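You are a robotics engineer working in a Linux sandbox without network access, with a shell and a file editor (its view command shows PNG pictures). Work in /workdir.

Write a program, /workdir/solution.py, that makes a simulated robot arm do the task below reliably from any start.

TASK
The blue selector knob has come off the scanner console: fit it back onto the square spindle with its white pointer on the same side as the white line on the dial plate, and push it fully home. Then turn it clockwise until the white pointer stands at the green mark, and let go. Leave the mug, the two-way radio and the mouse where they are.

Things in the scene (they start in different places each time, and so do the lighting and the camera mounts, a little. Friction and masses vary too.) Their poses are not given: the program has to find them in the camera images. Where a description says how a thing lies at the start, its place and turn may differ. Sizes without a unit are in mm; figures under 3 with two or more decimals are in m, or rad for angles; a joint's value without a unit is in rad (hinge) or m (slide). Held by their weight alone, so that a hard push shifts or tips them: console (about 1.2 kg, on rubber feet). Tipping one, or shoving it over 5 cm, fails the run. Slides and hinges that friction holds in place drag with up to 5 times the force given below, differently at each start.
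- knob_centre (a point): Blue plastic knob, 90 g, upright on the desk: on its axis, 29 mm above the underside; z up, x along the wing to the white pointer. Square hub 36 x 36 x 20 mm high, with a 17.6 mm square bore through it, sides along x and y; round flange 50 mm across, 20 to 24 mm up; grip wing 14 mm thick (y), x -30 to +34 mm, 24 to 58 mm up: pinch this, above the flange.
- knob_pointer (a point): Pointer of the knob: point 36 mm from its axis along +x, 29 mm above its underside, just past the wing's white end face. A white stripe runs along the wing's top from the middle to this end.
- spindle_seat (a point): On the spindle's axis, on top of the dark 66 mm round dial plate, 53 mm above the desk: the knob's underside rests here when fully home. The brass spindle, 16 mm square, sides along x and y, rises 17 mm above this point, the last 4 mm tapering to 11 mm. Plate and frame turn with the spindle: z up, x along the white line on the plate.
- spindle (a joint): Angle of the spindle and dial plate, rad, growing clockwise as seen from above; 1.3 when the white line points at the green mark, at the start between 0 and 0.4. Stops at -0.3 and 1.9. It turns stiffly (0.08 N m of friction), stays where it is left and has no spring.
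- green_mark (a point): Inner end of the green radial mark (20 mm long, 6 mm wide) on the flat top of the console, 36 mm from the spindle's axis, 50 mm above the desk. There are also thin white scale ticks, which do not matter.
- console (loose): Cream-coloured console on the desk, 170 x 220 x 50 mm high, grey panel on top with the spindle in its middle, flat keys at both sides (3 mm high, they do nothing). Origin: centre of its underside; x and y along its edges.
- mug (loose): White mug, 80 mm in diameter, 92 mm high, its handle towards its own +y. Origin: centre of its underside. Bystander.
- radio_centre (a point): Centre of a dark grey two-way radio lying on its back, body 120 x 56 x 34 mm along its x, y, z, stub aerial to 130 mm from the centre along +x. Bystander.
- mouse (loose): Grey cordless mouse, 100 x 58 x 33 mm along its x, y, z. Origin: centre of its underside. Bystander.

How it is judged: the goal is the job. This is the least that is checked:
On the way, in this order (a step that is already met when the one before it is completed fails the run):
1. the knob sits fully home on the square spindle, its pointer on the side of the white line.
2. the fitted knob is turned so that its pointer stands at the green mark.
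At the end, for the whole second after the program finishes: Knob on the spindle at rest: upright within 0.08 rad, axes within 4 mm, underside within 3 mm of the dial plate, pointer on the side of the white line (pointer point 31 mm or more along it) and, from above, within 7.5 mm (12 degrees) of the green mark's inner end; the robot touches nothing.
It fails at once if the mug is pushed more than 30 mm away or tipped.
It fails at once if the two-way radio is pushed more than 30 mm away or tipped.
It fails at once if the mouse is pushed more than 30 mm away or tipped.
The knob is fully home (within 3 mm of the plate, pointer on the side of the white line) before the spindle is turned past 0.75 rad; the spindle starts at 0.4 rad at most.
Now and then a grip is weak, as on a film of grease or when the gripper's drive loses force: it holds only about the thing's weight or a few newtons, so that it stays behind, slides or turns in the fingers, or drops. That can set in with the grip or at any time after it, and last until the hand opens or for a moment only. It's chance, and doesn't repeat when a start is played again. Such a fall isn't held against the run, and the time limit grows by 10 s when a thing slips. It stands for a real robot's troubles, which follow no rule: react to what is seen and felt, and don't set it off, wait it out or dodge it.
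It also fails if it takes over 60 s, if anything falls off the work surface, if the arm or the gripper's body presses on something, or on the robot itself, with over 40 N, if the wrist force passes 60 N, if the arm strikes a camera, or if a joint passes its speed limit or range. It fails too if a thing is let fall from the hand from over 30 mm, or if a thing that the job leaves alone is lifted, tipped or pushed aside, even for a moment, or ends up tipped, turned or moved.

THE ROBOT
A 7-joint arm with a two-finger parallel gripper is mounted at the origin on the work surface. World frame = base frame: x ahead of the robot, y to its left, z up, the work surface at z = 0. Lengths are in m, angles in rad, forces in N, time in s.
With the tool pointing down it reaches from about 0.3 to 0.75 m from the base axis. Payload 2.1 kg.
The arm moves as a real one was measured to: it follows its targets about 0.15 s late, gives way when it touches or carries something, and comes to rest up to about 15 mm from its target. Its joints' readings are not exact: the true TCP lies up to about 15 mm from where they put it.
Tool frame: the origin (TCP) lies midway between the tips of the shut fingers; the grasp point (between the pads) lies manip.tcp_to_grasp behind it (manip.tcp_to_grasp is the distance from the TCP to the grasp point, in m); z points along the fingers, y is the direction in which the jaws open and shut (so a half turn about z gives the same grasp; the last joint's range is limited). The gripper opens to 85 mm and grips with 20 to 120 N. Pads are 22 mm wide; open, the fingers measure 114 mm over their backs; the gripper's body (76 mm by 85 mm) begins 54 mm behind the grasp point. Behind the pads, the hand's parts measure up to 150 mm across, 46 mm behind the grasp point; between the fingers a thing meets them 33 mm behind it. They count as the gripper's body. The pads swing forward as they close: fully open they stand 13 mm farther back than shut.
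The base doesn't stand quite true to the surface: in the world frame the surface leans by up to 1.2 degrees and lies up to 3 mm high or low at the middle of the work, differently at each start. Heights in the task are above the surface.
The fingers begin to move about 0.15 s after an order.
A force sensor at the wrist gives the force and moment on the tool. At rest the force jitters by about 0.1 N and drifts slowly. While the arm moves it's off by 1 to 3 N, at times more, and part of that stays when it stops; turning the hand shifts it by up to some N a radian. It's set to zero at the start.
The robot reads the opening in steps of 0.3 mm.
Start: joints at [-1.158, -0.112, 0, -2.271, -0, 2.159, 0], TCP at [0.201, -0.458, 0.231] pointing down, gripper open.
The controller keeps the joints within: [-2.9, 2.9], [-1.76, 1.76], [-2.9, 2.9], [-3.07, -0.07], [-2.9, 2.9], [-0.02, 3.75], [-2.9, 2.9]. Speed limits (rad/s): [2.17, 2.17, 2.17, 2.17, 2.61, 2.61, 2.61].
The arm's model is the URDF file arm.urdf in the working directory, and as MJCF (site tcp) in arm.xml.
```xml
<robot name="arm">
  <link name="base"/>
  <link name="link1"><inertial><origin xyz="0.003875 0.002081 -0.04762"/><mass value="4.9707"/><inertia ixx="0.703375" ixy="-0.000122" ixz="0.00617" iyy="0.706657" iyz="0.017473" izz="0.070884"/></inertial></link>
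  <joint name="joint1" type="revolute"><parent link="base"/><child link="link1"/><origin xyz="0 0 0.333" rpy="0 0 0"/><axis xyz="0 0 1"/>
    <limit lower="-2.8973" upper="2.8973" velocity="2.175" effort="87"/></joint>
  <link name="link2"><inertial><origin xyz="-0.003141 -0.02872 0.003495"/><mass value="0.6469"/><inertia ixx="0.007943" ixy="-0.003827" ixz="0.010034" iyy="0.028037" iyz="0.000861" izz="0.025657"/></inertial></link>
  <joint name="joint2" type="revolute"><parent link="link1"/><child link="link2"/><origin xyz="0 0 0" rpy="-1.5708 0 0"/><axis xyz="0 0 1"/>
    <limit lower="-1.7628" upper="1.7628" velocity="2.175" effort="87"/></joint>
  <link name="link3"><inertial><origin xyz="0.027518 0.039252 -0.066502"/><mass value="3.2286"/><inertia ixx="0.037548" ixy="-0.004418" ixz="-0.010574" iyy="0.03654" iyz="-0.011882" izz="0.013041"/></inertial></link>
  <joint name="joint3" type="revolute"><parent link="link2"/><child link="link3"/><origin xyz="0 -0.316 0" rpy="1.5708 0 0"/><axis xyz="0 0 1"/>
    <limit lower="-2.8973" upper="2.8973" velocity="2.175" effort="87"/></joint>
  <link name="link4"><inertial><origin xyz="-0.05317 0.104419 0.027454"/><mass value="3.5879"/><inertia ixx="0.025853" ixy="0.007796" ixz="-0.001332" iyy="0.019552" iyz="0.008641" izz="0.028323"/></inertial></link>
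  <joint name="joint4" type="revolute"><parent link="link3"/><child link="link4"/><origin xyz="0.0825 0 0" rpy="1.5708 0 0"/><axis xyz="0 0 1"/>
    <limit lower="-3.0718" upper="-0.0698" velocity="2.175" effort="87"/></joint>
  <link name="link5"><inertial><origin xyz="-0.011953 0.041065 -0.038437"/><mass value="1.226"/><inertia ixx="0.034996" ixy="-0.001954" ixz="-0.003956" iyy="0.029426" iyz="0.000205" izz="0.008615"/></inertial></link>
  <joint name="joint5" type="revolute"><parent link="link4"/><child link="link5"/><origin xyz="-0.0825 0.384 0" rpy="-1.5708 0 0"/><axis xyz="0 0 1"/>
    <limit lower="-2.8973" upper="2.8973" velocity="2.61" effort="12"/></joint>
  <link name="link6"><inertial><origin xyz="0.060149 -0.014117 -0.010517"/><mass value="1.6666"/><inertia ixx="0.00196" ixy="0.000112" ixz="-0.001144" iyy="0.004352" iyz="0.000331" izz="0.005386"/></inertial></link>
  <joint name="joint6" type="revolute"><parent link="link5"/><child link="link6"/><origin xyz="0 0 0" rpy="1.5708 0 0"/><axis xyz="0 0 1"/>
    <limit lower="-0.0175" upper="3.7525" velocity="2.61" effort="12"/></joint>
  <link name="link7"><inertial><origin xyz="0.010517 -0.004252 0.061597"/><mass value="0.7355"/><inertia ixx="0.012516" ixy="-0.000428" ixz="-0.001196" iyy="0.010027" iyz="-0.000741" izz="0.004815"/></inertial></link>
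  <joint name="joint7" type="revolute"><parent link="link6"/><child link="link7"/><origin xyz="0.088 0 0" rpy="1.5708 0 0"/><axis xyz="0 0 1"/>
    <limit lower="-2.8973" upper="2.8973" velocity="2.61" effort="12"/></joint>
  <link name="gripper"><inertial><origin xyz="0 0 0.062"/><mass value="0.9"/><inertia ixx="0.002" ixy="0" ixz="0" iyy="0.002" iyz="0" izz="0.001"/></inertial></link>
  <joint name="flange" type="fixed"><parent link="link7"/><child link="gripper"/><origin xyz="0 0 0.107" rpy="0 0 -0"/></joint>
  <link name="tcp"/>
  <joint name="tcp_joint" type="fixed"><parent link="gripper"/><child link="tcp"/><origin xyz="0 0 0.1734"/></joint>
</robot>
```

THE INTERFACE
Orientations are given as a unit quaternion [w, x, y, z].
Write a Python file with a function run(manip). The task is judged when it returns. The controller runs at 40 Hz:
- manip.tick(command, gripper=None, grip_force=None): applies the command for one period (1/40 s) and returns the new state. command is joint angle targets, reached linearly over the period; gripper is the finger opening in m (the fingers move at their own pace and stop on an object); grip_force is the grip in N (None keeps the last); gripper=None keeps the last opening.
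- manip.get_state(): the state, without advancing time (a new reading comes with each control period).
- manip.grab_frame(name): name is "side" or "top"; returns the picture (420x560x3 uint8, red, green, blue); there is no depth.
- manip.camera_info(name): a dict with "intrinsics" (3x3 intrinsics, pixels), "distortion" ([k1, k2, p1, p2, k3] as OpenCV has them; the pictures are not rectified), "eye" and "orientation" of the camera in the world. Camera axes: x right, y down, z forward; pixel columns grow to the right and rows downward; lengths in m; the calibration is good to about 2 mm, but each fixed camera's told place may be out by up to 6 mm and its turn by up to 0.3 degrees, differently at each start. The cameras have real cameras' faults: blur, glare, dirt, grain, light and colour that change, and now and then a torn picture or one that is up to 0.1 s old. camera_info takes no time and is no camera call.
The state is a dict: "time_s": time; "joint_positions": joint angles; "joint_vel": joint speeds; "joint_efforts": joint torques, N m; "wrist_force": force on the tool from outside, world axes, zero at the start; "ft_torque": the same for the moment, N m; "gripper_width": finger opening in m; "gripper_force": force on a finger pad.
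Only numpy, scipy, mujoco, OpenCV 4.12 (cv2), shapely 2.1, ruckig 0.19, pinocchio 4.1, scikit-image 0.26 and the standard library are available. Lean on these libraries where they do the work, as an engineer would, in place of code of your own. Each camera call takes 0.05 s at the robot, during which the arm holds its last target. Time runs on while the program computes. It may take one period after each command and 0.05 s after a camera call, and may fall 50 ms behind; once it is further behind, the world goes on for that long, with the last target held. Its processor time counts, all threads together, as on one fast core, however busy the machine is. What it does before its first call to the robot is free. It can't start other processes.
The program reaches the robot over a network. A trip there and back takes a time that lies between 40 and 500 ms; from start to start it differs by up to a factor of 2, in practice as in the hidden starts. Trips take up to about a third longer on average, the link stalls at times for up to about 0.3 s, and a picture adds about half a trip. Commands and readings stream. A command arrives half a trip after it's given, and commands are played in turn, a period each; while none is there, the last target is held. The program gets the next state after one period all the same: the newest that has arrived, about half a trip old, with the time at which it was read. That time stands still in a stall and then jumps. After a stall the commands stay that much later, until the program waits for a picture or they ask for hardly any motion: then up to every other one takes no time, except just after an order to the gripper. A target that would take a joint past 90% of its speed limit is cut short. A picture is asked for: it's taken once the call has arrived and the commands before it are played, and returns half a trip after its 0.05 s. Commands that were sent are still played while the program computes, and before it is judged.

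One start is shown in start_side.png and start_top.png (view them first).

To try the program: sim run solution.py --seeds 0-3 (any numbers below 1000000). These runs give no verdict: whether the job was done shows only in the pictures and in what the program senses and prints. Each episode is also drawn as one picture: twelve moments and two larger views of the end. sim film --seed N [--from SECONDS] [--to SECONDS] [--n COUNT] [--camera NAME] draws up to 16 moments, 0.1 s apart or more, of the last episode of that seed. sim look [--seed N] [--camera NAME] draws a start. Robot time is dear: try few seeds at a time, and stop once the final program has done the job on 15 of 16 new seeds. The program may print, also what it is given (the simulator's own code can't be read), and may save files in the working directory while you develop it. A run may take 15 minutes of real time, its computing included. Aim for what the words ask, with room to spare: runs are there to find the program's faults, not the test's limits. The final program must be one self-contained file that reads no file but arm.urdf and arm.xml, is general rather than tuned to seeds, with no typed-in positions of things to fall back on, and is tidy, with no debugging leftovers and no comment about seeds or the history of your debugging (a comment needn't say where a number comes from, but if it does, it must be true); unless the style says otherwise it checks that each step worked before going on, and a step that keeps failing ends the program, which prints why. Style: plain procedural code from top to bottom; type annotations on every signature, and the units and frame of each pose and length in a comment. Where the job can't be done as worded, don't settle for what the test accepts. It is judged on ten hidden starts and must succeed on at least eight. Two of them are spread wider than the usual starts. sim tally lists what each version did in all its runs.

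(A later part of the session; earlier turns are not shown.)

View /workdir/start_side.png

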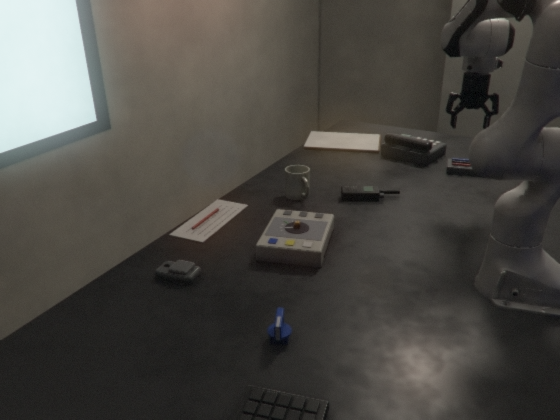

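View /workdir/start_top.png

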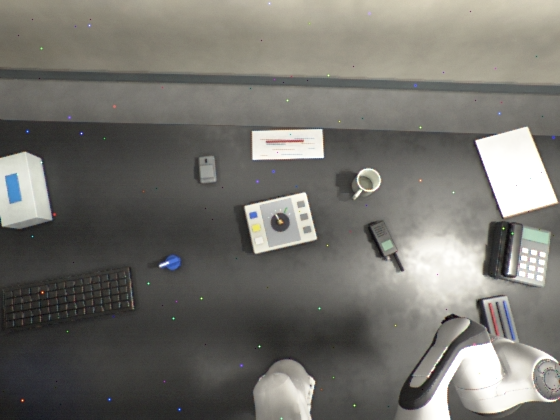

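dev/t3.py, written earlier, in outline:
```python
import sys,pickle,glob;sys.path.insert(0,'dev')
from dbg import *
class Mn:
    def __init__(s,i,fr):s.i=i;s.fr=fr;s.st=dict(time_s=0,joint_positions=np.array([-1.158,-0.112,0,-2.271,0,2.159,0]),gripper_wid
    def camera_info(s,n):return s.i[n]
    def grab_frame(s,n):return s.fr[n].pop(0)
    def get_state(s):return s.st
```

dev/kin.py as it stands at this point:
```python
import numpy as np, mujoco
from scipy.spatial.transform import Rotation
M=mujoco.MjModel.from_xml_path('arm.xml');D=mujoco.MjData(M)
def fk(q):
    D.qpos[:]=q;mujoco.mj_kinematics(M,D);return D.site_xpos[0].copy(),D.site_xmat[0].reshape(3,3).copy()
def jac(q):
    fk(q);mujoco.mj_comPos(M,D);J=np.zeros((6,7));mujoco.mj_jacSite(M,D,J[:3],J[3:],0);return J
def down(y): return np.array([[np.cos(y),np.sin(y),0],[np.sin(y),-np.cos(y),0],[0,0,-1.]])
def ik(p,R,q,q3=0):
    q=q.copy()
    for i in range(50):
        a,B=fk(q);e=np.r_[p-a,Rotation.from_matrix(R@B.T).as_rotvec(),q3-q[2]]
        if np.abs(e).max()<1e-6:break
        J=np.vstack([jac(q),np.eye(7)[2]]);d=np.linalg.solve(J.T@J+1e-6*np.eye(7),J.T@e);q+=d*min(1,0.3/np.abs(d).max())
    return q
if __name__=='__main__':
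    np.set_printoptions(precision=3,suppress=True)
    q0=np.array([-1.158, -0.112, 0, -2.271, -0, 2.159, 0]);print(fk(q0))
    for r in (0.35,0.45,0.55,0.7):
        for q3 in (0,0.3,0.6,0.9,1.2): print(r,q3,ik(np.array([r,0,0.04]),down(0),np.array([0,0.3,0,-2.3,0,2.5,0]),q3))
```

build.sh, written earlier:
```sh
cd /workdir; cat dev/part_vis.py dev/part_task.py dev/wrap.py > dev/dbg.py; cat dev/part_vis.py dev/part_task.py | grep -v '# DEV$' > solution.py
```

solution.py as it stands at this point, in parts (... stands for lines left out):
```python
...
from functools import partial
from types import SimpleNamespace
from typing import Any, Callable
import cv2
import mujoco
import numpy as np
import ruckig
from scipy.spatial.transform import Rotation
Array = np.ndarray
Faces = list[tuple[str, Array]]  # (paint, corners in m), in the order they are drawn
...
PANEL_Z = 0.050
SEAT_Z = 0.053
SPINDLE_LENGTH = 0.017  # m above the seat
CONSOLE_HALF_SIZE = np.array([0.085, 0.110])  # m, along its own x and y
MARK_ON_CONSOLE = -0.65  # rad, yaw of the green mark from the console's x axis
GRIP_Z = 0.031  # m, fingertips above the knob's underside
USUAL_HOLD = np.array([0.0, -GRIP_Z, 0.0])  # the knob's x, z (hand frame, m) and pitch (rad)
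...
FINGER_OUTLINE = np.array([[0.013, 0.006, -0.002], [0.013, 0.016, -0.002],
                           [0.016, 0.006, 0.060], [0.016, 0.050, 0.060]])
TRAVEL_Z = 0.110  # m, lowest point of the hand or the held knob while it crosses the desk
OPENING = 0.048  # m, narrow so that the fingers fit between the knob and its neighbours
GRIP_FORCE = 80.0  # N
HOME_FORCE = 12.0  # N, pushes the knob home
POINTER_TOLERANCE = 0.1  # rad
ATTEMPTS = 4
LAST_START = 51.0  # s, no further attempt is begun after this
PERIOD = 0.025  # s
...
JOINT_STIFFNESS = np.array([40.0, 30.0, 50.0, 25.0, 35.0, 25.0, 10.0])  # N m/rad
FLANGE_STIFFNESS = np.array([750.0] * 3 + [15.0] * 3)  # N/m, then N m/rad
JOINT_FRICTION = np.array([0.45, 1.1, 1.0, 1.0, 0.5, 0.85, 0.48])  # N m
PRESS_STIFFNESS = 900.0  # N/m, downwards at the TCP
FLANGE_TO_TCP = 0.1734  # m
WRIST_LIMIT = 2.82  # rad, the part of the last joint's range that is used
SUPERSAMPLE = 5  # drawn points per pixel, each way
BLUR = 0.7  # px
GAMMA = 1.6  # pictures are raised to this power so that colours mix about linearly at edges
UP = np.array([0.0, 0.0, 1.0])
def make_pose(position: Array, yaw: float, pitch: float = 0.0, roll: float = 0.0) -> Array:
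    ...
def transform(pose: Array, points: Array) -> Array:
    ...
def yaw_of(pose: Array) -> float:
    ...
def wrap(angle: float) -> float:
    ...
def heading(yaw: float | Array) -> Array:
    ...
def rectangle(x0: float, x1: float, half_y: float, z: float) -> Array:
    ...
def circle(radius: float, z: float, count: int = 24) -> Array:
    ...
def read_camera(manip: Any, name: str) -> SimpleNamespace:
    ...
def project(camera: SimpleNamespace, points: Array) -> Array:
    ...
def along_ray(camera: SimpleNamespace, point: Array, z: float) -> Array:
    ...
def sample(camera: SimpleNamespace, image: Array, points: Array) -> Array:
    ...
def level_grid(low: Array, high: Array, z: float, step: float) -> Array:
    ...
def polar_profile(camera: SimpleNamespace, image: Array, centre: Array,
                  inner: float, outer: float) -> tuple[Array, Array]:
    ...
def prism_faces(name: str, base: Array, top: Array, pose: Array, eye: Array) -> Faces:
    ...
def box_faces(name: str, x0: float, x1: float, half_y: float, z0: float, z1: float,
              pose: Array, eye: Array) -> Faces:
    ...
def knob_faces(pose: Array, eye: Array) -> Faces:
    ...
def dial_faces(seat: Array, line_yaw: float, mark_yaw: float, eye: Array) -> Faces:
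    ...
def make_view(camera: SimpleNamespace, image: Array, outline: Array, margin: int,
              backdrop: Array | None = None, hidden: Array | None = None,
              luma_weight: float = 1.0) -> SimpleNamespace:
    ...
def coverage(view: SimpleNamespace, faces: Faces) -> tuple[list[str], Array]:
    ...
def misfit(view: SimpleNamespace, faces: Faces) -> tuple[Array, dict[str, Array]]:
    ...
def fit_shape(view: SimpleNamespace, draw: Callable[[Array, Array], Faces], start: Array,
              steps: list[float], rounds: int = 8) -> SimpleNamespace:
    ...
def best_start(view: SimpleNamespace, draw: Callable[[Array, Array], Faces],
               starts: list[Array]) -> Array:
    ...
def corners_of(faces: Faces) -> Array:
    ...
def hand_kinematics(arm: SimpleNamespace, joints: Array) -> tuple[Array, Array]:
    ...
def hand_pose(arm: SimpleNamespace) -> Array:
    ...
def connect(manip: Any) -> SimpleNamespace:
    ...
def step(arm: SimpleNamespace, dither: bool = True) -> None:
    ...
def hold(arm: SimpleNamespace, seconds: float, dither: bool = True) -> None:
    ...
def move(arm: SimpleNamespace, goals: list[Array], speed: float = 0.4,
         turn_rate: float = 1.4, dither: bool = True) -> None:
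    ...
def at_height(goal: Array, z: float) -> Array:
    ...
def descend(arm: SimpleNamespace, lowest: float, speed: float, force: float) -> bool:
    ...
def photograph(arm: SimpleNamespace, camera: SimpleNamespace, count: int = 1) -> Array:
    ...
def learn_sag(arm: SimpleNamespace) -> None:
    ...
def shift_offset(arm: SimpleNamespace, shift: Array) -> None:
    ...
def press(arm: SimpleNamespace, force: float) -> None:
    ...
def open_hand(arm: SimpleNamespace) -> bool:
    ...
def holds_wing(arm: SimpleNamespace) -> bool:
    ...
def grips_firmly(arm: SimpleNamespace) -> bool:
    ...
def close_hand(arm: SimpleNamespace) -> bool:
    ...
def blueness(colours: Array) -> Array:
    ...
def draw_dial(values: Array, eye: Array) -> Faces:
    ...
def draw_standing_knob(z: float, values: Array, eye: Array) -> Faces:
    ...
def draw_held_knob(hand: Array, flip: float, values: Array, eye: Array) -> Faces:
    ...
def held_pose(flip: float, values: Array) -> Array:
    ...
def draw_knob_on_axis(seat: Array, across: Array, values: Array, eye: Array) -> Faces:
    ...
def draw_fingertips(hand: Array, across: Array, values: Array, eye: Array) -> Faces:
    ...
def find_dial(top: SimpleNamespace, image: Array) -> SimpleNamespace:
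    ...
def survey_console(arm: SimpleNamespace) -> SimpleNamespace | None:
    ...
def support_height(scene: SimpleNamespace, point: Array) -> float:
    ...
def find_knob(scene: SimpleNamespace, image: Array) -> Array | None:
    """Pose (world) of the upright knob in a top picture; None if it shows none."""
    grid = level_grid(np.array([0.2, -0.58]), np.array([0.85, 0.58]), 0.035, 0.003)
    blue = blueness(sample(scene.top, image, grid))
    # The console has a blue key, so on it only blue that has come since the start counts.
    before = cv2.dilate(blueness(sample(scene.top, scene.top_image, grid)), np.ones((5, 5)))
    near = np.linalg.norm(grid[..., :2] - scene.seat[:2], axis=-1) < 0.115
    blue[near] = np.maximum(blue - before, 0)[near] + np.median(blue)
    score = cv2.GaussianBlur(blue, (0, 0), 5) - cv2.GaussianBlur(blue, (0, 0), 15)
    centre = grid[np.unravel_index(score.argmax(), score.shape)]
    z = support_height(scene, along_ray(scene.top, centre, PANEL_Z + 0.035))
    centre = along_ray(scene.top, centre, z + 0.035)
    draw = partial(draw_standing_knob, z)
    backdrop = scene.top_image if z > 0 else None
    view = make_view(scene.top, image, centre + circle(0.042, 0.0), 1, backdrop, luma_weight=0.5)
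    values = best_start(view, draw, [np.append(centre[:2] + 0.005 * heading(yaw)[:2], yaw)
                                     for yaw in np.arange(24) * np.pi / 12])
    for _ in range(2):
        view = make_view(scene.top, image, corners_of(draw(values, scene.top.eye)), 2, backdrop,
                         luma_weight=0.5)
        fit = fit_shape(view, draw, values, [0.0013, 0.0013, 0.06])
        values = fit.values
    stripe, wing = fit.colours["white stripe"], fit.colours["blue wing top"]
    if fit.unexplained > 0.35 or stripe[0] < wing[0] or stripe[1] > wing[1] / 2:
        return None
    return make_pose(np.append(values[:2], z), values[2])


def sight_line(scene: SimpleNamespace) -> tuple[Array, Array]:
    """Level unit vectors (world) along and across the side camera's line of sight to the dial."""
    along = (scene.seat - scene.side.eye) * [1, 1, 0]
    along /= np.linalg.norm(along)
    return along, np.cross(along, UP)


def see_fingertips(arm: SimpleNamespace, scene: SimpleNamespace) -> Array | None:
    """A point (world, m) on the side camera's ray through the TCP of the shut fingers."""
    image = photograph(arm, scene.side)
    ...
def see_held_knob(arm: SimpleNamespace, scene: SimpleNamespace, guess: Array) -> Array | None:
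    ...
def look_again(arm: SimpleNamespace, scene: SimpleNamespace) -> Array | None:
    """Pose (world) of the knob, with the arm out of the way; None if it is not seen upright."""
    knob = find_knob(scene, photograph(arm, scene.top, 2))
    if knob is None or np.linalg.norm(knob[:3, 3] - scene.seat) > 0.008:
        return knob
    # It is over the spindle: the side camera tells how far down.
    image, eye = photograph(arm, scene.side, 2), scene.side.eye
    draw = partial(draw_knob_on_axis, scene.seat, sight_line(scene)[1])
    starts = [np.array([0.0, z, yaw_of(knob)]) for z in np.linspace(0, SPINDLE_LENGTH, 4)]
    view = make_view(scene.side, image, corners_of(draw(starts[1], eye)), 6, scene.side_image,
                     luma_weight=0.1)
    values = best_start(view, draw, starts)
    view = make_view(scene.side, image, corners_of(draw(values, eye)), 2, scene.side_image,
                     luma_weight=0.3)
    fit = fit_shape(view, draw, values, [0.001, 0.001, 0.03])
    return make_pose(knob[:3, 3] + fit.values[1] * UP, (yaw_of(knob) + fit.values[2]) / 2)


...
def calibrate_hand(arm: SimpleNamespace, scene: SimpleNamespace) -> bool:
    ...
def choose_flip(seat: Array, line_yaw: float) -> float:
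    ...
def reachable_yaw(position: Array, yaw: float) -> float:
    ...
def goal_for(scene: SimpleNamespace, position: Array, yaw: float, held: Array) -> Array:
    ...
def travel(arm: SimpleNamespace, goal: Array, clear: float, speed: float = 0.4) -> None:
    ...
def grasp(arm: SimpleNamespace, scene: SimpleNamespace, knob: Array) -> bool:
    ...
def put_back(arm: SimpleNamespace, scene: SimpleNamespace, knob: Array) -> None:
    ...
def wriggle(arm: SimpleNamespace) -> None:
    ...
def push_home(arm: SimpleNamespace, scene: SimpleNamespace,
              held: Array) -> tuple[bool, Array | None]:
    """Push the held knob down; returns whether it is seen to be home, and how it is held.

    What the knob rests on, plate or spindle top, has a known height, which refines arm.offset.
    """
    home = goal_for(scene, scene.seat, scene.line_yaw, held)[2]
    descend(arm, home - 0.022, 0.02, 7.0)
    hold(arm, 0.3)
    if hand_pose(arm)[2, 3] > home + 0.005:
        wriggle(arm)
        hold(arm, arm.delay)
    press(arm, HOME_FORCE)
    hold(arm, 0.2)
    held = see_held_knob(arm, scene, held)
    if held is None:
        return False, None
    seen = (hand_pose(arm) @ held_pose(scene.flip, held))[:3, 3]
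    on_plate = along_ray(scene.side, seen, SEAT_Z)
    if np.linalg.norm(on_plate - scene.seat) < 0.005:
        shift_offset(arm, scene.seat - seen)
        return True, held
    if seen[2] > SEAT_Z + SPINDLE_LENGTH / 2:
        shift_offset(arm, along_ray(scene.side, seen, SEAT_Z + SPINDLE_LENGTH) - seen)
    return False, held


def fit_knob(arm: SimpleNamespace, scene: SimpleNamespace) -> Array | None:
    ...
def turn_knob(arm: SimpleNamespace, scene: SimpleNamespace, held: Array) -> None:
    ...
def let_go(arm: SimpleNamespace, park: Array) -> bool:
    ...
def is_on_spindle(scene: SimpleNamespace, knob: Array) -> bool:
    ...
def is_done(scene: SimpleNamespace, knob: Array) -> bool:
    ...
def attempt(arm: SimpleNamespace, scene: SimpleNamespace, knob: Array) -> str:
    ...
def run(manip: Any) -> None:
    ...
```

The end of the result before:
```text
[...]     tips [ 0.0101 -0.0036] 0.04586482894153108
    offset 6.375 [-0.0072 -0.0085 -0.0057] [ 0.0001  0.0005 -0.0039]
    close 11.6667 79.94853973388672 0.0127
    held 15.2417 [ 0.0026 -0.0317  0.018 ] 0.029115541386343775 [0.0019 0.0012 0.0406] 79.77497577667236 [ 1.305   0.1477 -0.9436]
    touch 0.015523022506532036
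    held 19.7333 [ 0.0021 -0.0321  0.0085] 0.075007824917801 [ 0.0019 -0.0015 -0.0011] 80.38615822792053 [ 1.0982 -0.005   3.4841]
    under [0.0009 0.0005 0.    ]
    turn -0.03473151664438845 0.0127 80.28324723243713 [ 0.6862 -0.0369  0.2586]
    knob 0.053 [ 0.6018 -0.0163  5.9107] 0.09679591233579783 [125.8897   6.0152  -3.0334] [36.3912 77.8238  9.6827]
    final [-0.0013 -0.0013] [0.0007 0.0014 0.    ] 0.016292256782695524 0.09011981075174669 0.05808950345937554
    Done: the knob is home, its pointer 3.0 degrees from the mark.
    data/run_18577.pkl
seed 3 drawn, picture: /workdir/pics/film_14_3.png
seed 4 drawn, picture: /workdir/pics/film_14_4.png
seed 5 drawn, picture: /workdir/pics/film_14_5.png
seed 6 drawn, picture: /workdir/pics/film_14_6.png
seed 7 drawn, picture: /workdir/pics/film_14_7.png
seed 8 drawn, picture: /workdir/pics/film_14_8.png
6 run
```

```bash
cd /workdir; cat > dev/z.py <<'E'
import sys,pickle;sys.path.insert(0,'dev')
from t3 import *
import kin
o=[]
for f,p in [('18892',(.633,-.21,.03)),('58344',(.58,.065,.07)),('18577',(.6,-.017,.07)),('18144',(.4586,.004,.07))]:
    d=pickle.load(open('data/run_%s.pkl'%f,'rb'));m=Mn(d['info'],None);col=[]
    for n in('top','side'):
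      for k in (0,-1):
        im=[x[2] for x in d['F'] if x[1]==n][k];c=project(read_camera(m,n),np.array(p)).astype(int)
        col.append(cv2.resize(im[c[1]-24:c[1]+24,c[0]-24:c[0]+24],(384,384),interpolation=cv2.INTER_CUBIC))
    o.append(np.hstack(col))
    L=d['L'];op=np.array([l[0] for l in L]);i=np.where((op[1:]>0)&(op[:-1]==0))[0]
    if len(i): print(f,[round(float(np.arctan2(*kin.fk(L[j][2]['joint_positions'])[1][1::-1,0])),3) for j in range(i[-1]-40,i[-1]+20,4)])
cv2.imwrite('data/p.png',np.vstack(o)[:,:,::-1])
E
python3 dev/z.py
```

View /workdir/data/p.png

```text
58344 [-0.691, -0.692, -0.692, -0.7, -0.716, -0.727, -0.727, -0.727, -0.727, -0.727, -0.727, -0.727, -0.727, -0.727, -0.727]
18577 [-0.428, -0.428, -0.429, -0.442, -0.458, -0.47, -0.47, -0.47, -0.47, -0.47, -0.47, -0.47, -0.47, -0.471, -0.473]
18144 [-0.572, -0.572, -0.573, -0.586, -0.603, -0.615, -0.615, -0.615, -0.615, -0.615, -0.615, -0.615, -0.615, -0.615, -0.618]
```

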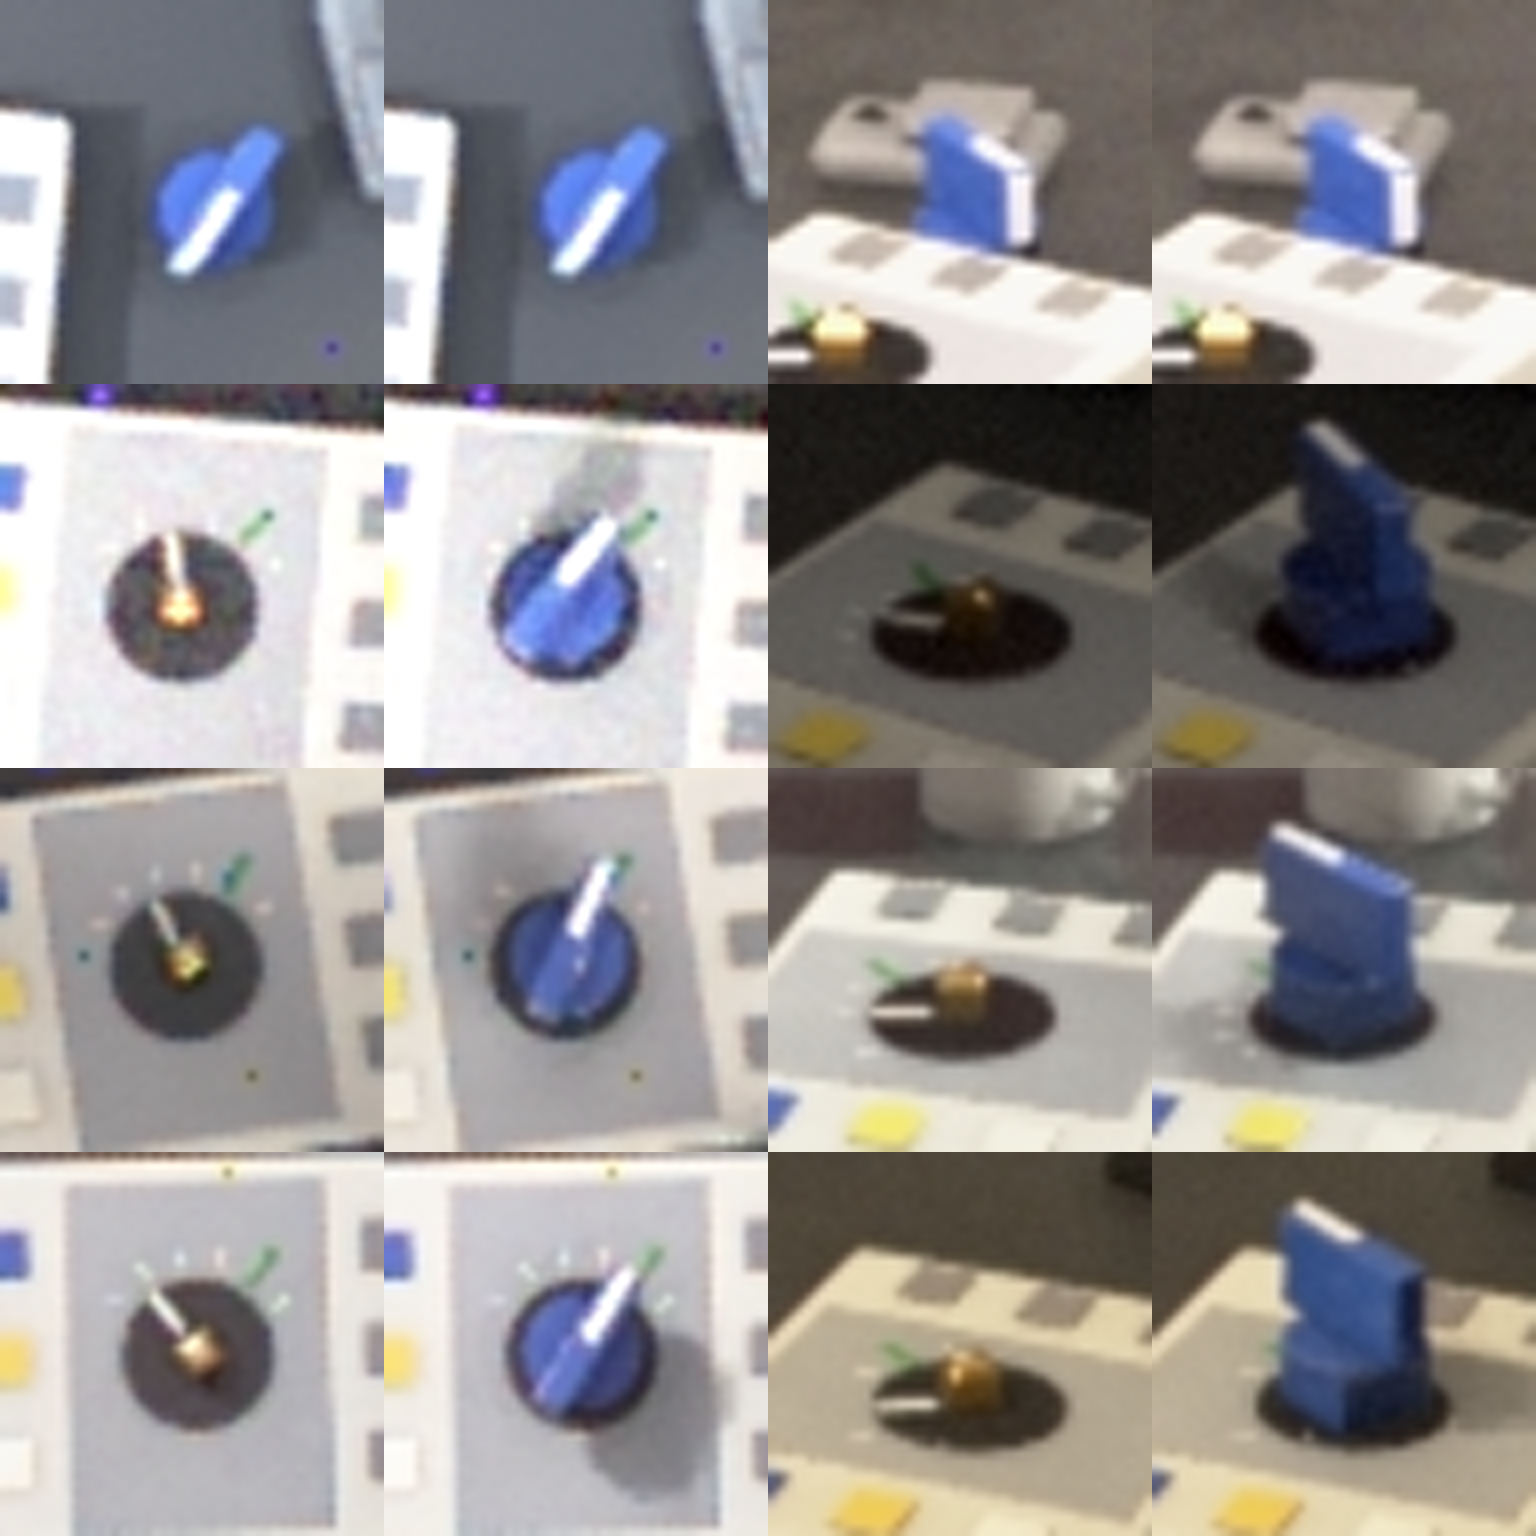

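```bash
cd /workdir; python3 - <<'E'
s=open('dev/part_task.py').read()
a=s.index('    view = make_view(scene.top, image, centre + circle(0.042');b=s.index('def sight_line')
s=s[:a]+'''    view = make_view(scene.top, image, centre + circle(0.042, 0.0), 1, backdrop, luma_weight=0.5)
    fits = []
    for quarter in np.arange(4) * np.pi / 2:
        starts = [np.append((centre + 0.005 * heading(yaw) + shift)[:2], yaw)
                  for yaw in quarter + np.arange(5) * np.pi / 10
                  for shift in [np.zeros(3), *circle(0.005, 0.0, 4)]]
        fit = fit_shape(view, draw, best_start(view, draw, starts), [0.002, 0.002, 0.1], 5)
        stripe, wing = fit.colours["white stripe"], fit.colours["blue wing top"]
        if stripe[0] > wing[0] and stripe[1] < wing[1] / 2:
            fits.append(fit)
    if not fits:
        return None
    values = fits[int(np.argmin([fit.unexplained for fit in fits]))].values
    view = make_view(scene.top, image, corners_of(draw(values, scene.top.eye)), 2, backdrop,
                     luma_weight=0.5)
    fit = fit_shape(view, draw, values, [0.0013, 0.0013, 0.06])
    print("knob", z, fit.values, fit.unexplained, np.array([f.unexplained for f in fits]))  # DEV
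    dev_view(view, draw(fit.values, scene.top.eye))  # DEV
    if fit.unexplained > 0.3:
        return None
    return make_pose(np.append(fit.values[:2], z), fit.values[2])


'''+s[b:]
s=s.replace('''        wriggle(arm)
        hold(arm, arm.delay)
''','''        wriggle(arm)
        descend(arm, max(home - 0.022, arm.goal[2] - 0.02), 0.02, 7.0)
''')
s=s.replace("(yaw_of(knob) + fit.values[2]) / 2)","(yaw_of(knob) + 2 * fit.values[2]) / 3)")
open('dev/part_task.py','w').write(s)
E
sh dev/build.sh; mkdir -p data/looks; for s in $(seq 100 139); do f=$(sim look --seed $s --camera top | awk '{print $2}'); mv $f data/looks/top_$s.png; done
cat > dev/t4.py <<'E'
import sys,pickle,glob,time;sys.path.insert(0,'dev')
from t3 import *
d=pickle.load(open('data/run_18892.pkl','rb'));top=read_camera(Mn(d['info'],None),'top');o=[]
ims=[d['F'][0][2]]+[cv2.imread(f)[:,:,::-1] for f in sorted(glob.glob('data/looks/top*'))]
for i,im in enumerate(ims):
    I=255*(im.astype(np.float32)/255)**GAMMA;r=find_dial(top,I);v=r.values
    sc=SimpleNamespace(top=top,top_image=I,seat=np.r_[v[:2],SEAT_Z],mark_yaw=v[3]);print(99+i,v[:2],'%.2f %.2f %.3f'%(v[3],v[2]-v[3],r.unexplained),end=' ')
    t0=time.process_time();k=find_knob(sc,I)
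    if k is None: print('NONE');k=np.eye(4);k[0,3]=.5
    z=cv2.resize(im,None,fx=2,fy=2,interpolation=cv2.INTER_CUBIC);P=lambda p:tuple(int(x) for x in project(top,p)*2+.5)
    cv2.line(z,P(k[:3,3]+.058*UP),P(transform(k,np.array([.07,0,.058]))),(255,0,0))
    for a in v[2:]:cv2.line(z,P(sc.seat+.06*heading(a)),P(sc.seat+.08*heading(a)),(255,0,0))
    cv2.polylines(z,[np.array([P(p) for p in transform(make_pose(sc.seat,v[3]-MARK_ON_CONSOLE),rectangle(-.085,.085,.11,-.003))])],True,(255,0,255))
    c=P((sc.seat+k[:3,3])/2);o.append(z[c[1]-95:c[1]+95,c[0]-180:c[0]+180])
print(time.process_time()-t0)
o=o[1:];cv2.imwrite('data/p.png',np.vstack([np.hstack(o[i:i+5]) for i in range(0,40,5)])[:,:,::-1])
E
python3 dev/t4.py
```

View /workdir/data/p.png

```text
99 [ 0.5979 -0.0349] -0.79 1.31 0.038 knob 0.0 [ 0.6317 -0.2201  2.5444] 0.10086736919276484 [0.0845 0.157 ]
100 [ 0.6425 -0.0785] -0.91 0.92 0.025 knob 0.0 [0.4778 0.3161 4.3255] 0.12984444244839075 [0.1165 0.1192]
101 [ 0.5782 -0.0248] -0.61 1.14 0.032 knob 0.0 [ 0.462  -0.2137  3.2308] 0.10620851389738944 [0.0875 0.088 ]
102 [0.5615 0.1321] -0.77 1.01 0.045 knob 0.0 [ 0.37   -0.323   0.8558] 0.11978837330784818 [0.1216]
103 [ 0.4751 -0.0016] -0.45 1.01 0.048 knob 0.0 [ 0.4198 -0.4205  3.4672] 0.057716860788925475 [0.0494]
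104 [0.5694 0.0745] -0.88 1.12 0.029 knob 0.0 [0.5236 0.387  2.3425] 0.0438229742637155 [0.0354]
105 [0.5654 0.0814] -0.65 1.14 0.060 knob 0.0 [0.4426 0.2957 1.1261] 0.11546355174795798 [0.1052 0.1065]
106 [ 0.5397 -0.0927] -0.66 0.94 0.058 knob 0.0 [0.4967 0.266  1.9765] 0.08843765086794532 [0.3458 0.0896]
107 [0.6325 0.1208] -0.51 1.13 0.084 knob 0.0 [ 0.4397 -0.4235  4.4366] 0.05639503048264996 [0.0479 0.0479]
108 [0.5484 0.0748] -0.77 1.15 0.090 knob 0.0 [ 0.5017 -0.2441  0.1765] 0.0455993245108618 [0.0402 0.0446]
109 [ 0.6668 -0.0011] -0.80 1.03 0.061 knob 0.0 [0.4264 0.3972 1.4204] 0.03040011371953357 [0.0266 0.0268]
110 [ 0.5682 -0.0898] -0.67 1.16 0.032 knob 0.0 [0.5938 0.3103 2.0212] 0.0593355693542997 [0.0456]
111 [0.5365 0.0519] -0.54 0.95 0.092 knob 0.0 [ 0.3897 -0.4142  3.8687] 0.06238697498539413 [0.0595 0.3564]
112 [0.6105 0.0505] -0.95 1.26 0.039 knob 0.0 [ 0.5101 -0.3569  6.1622] 0.06728826577224185 [0.0589 0.0583]
113 [ 0.5967 -0.1475] -0.62 1.14 0.063 knob 0.0 [0.5758 0.2821 2.0368] 0.06913319606960407 [0.0523]
114 [0.6942 0.0578] -0.55 1.06 0.048 knob 0.0 [ 0.4485 -0.4731  4.2944] 0.055318173576545025 [0.0468 0.0505]
115 [0.5621 0.0097] -0.44 1.24 0.079 NONE
116 [0.6388 0.0454] -0.37 1.12 0.029 knob 0.0 [ 0.4561 -0.2196  1.0044] 0.08673310518828957 [0.0866]
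117 [ 0.6645 -0.0801] -0.75 1.06 0.052 knob 0.0 [0.3477 0.368  3.0475] 0.07710547316338161 [0.0638 0.0636]
118 [ 0.669  -0.0185] -0.79 1.11 0.045 knob 0.0 [ 0.5559 -0.3292  4.094 ] 0.042810956090492555 [0.037]
119 [ 0.5371 -0.0613] -0.86 0.98 0.049 knob 0.0 [0.4343 0.4083 2.3984] 0.06571218044392148 [0.0533]
120 [0.5191 0.0459] -0.56 1.03 0.123 knob 0.0 [ 0.473  -0.2769  0.1827] 0.09721033416773496 [0.0881 0.0881]
121 [0.5288 0.0085] -0.60 1.06 0.047 knob 0.0 [ 0.458  -0.2657  3.1333] 0.08531002447911466 [0.0726]
122 [0.691  0.0322] -0.80 1.00 0.095 knob 0.0 [0.4515 0.3902 4.3212] 0.135781383241619 [0.1292]
123 [0.6304 0.0441] -0.83 1.21 0.061 knob 0.0 [ 0.5161 -0.2586  3.3494] 0.10613557171502241 [0.0985]
124 [ 0.6778 -0.001 ] -0.51 1.01 0.030 knob 0.0 [0.6624 0.193  2.7735] 0.09427137429336407 [0.084]
125 [0.6637 0.057 ] -0.83 1.28 0.062 knob 0.0 [0.5255 0.4054 0.3153] 0.09793404921718839 [0.1185]
126 [0.6325 0.0141] -0.35 1.17 0.135 knob 0.0 [0.5653 0.3971 4.591 ] 0.08303236225319813 [0.0764 0.076 ]
127 [ 0.4825 -0.1179] -0.42 1.14 0.053 knob 0.0 [ 0.3574 -0.2767 -0.2354] 0.07841115484679621 [0.0648 0.065 ]
128 [0.5907 0.0977] -0.70 1.25 0.058 knob 0.0 [0.5422 0.2819 5.4297] 0.08675312628215577 [0.0739]
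129 [ 0.5335 -0.1195] -0.41 1.06 0.252 knob 0.0 [ 0.4484 -0.4445  0.0706] 0.09004582288948017 [0.0854]
130 [0.4936 0.0572] -0.74 1.04 0.039 knob 0.0 [0.3746 0.3087 5.8405] 0.09313988268059424 [0.1841 0.1157]
131 [0.5199 0.0207] -0.89 1.25 0.057 knob 0.0 [ 0.5655 -0.2573  2.2486] 0.11049861732181224 [0.1009]
132 [0.6399 0.1004] -0.40 1.00 0.040 knob 0.0 [0.4278 0.2334 5.1101] 0.07771055367353093 [0.5218 0.0805]
133 [0.5003 0.037 ] -0.61 1.11 0.061 knob 0.0 [0.37   0.3997 3.1064] 0.10338163840130196 [0.1214 0.1211]
134 [0.5875 0.0722] -0.47 1.15 0.060 knob 0.0 [ 0.4842 -0.2897  6.0385] 0.13044323203024968 [0.1601 0.16  ]
135 [0.6039 0.0519] -0.37 1.26 0.037 knob 0.0 [0.4039 0.3225 2.8105] 0.08380357353924098 [0.0918 0.0914]
136 [ 0.6335 -0.0415] -0.72 0.96 0.025 knob 0.0 [0.5743 0.2939 5.5481] 0.06148549528826904 [0.0518]
137 [ 0.6255 -0.0648] -0.55 1.08 0.060 knob 0.0 [0.6171 0.1944 2.9428] 0.05311794518536103 [0.0483 0.0481]
138 [ 0.6783 -0.0319] -0.38 0.96 0.050 knob 0.0 [ 0.461  -0.3836  5.3894] 0.07794278647736361 [0.0619]
139 [0.4637 0.1021] -0.93 0.91 0.050 knob 0.0 [0.5011 0.2854 1.6982] 0.08704543970147573 [0.2062 0.0798]
0.37064175000000077
```

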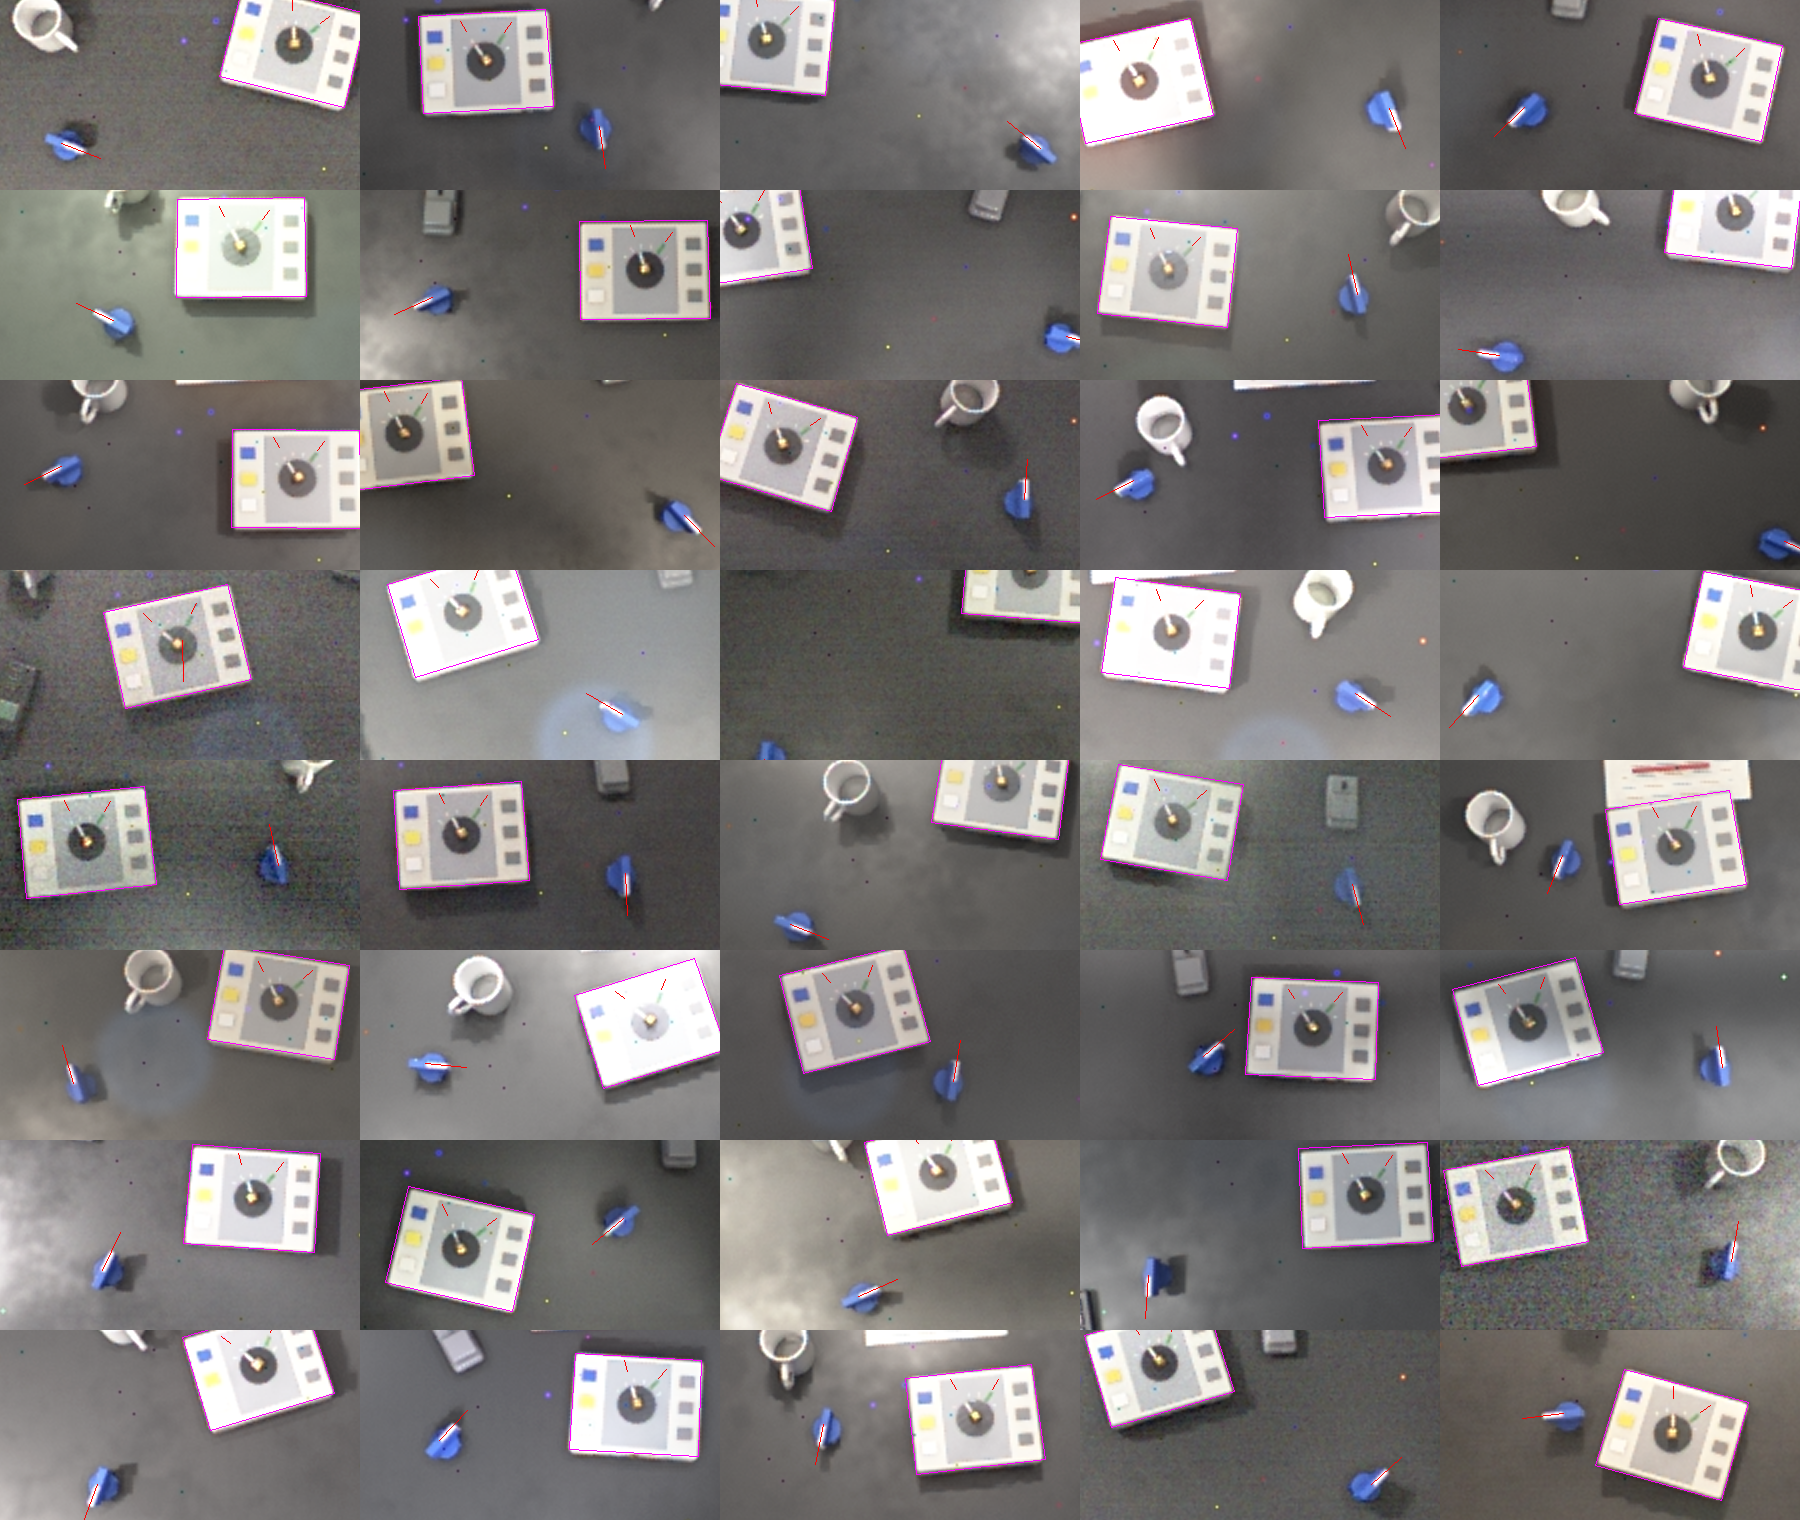

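```bash
cd /workdir; python3 -c "
import cv2,numpy as np
cv2.imwrite('data/p.png',np.hstack([cv2.resize(cv2.imread('data/looks/top_%d.png'%i),None,fx=1.7,fy=1.7) for i in (115,126)]))"
```

View /workdir/data/p.png

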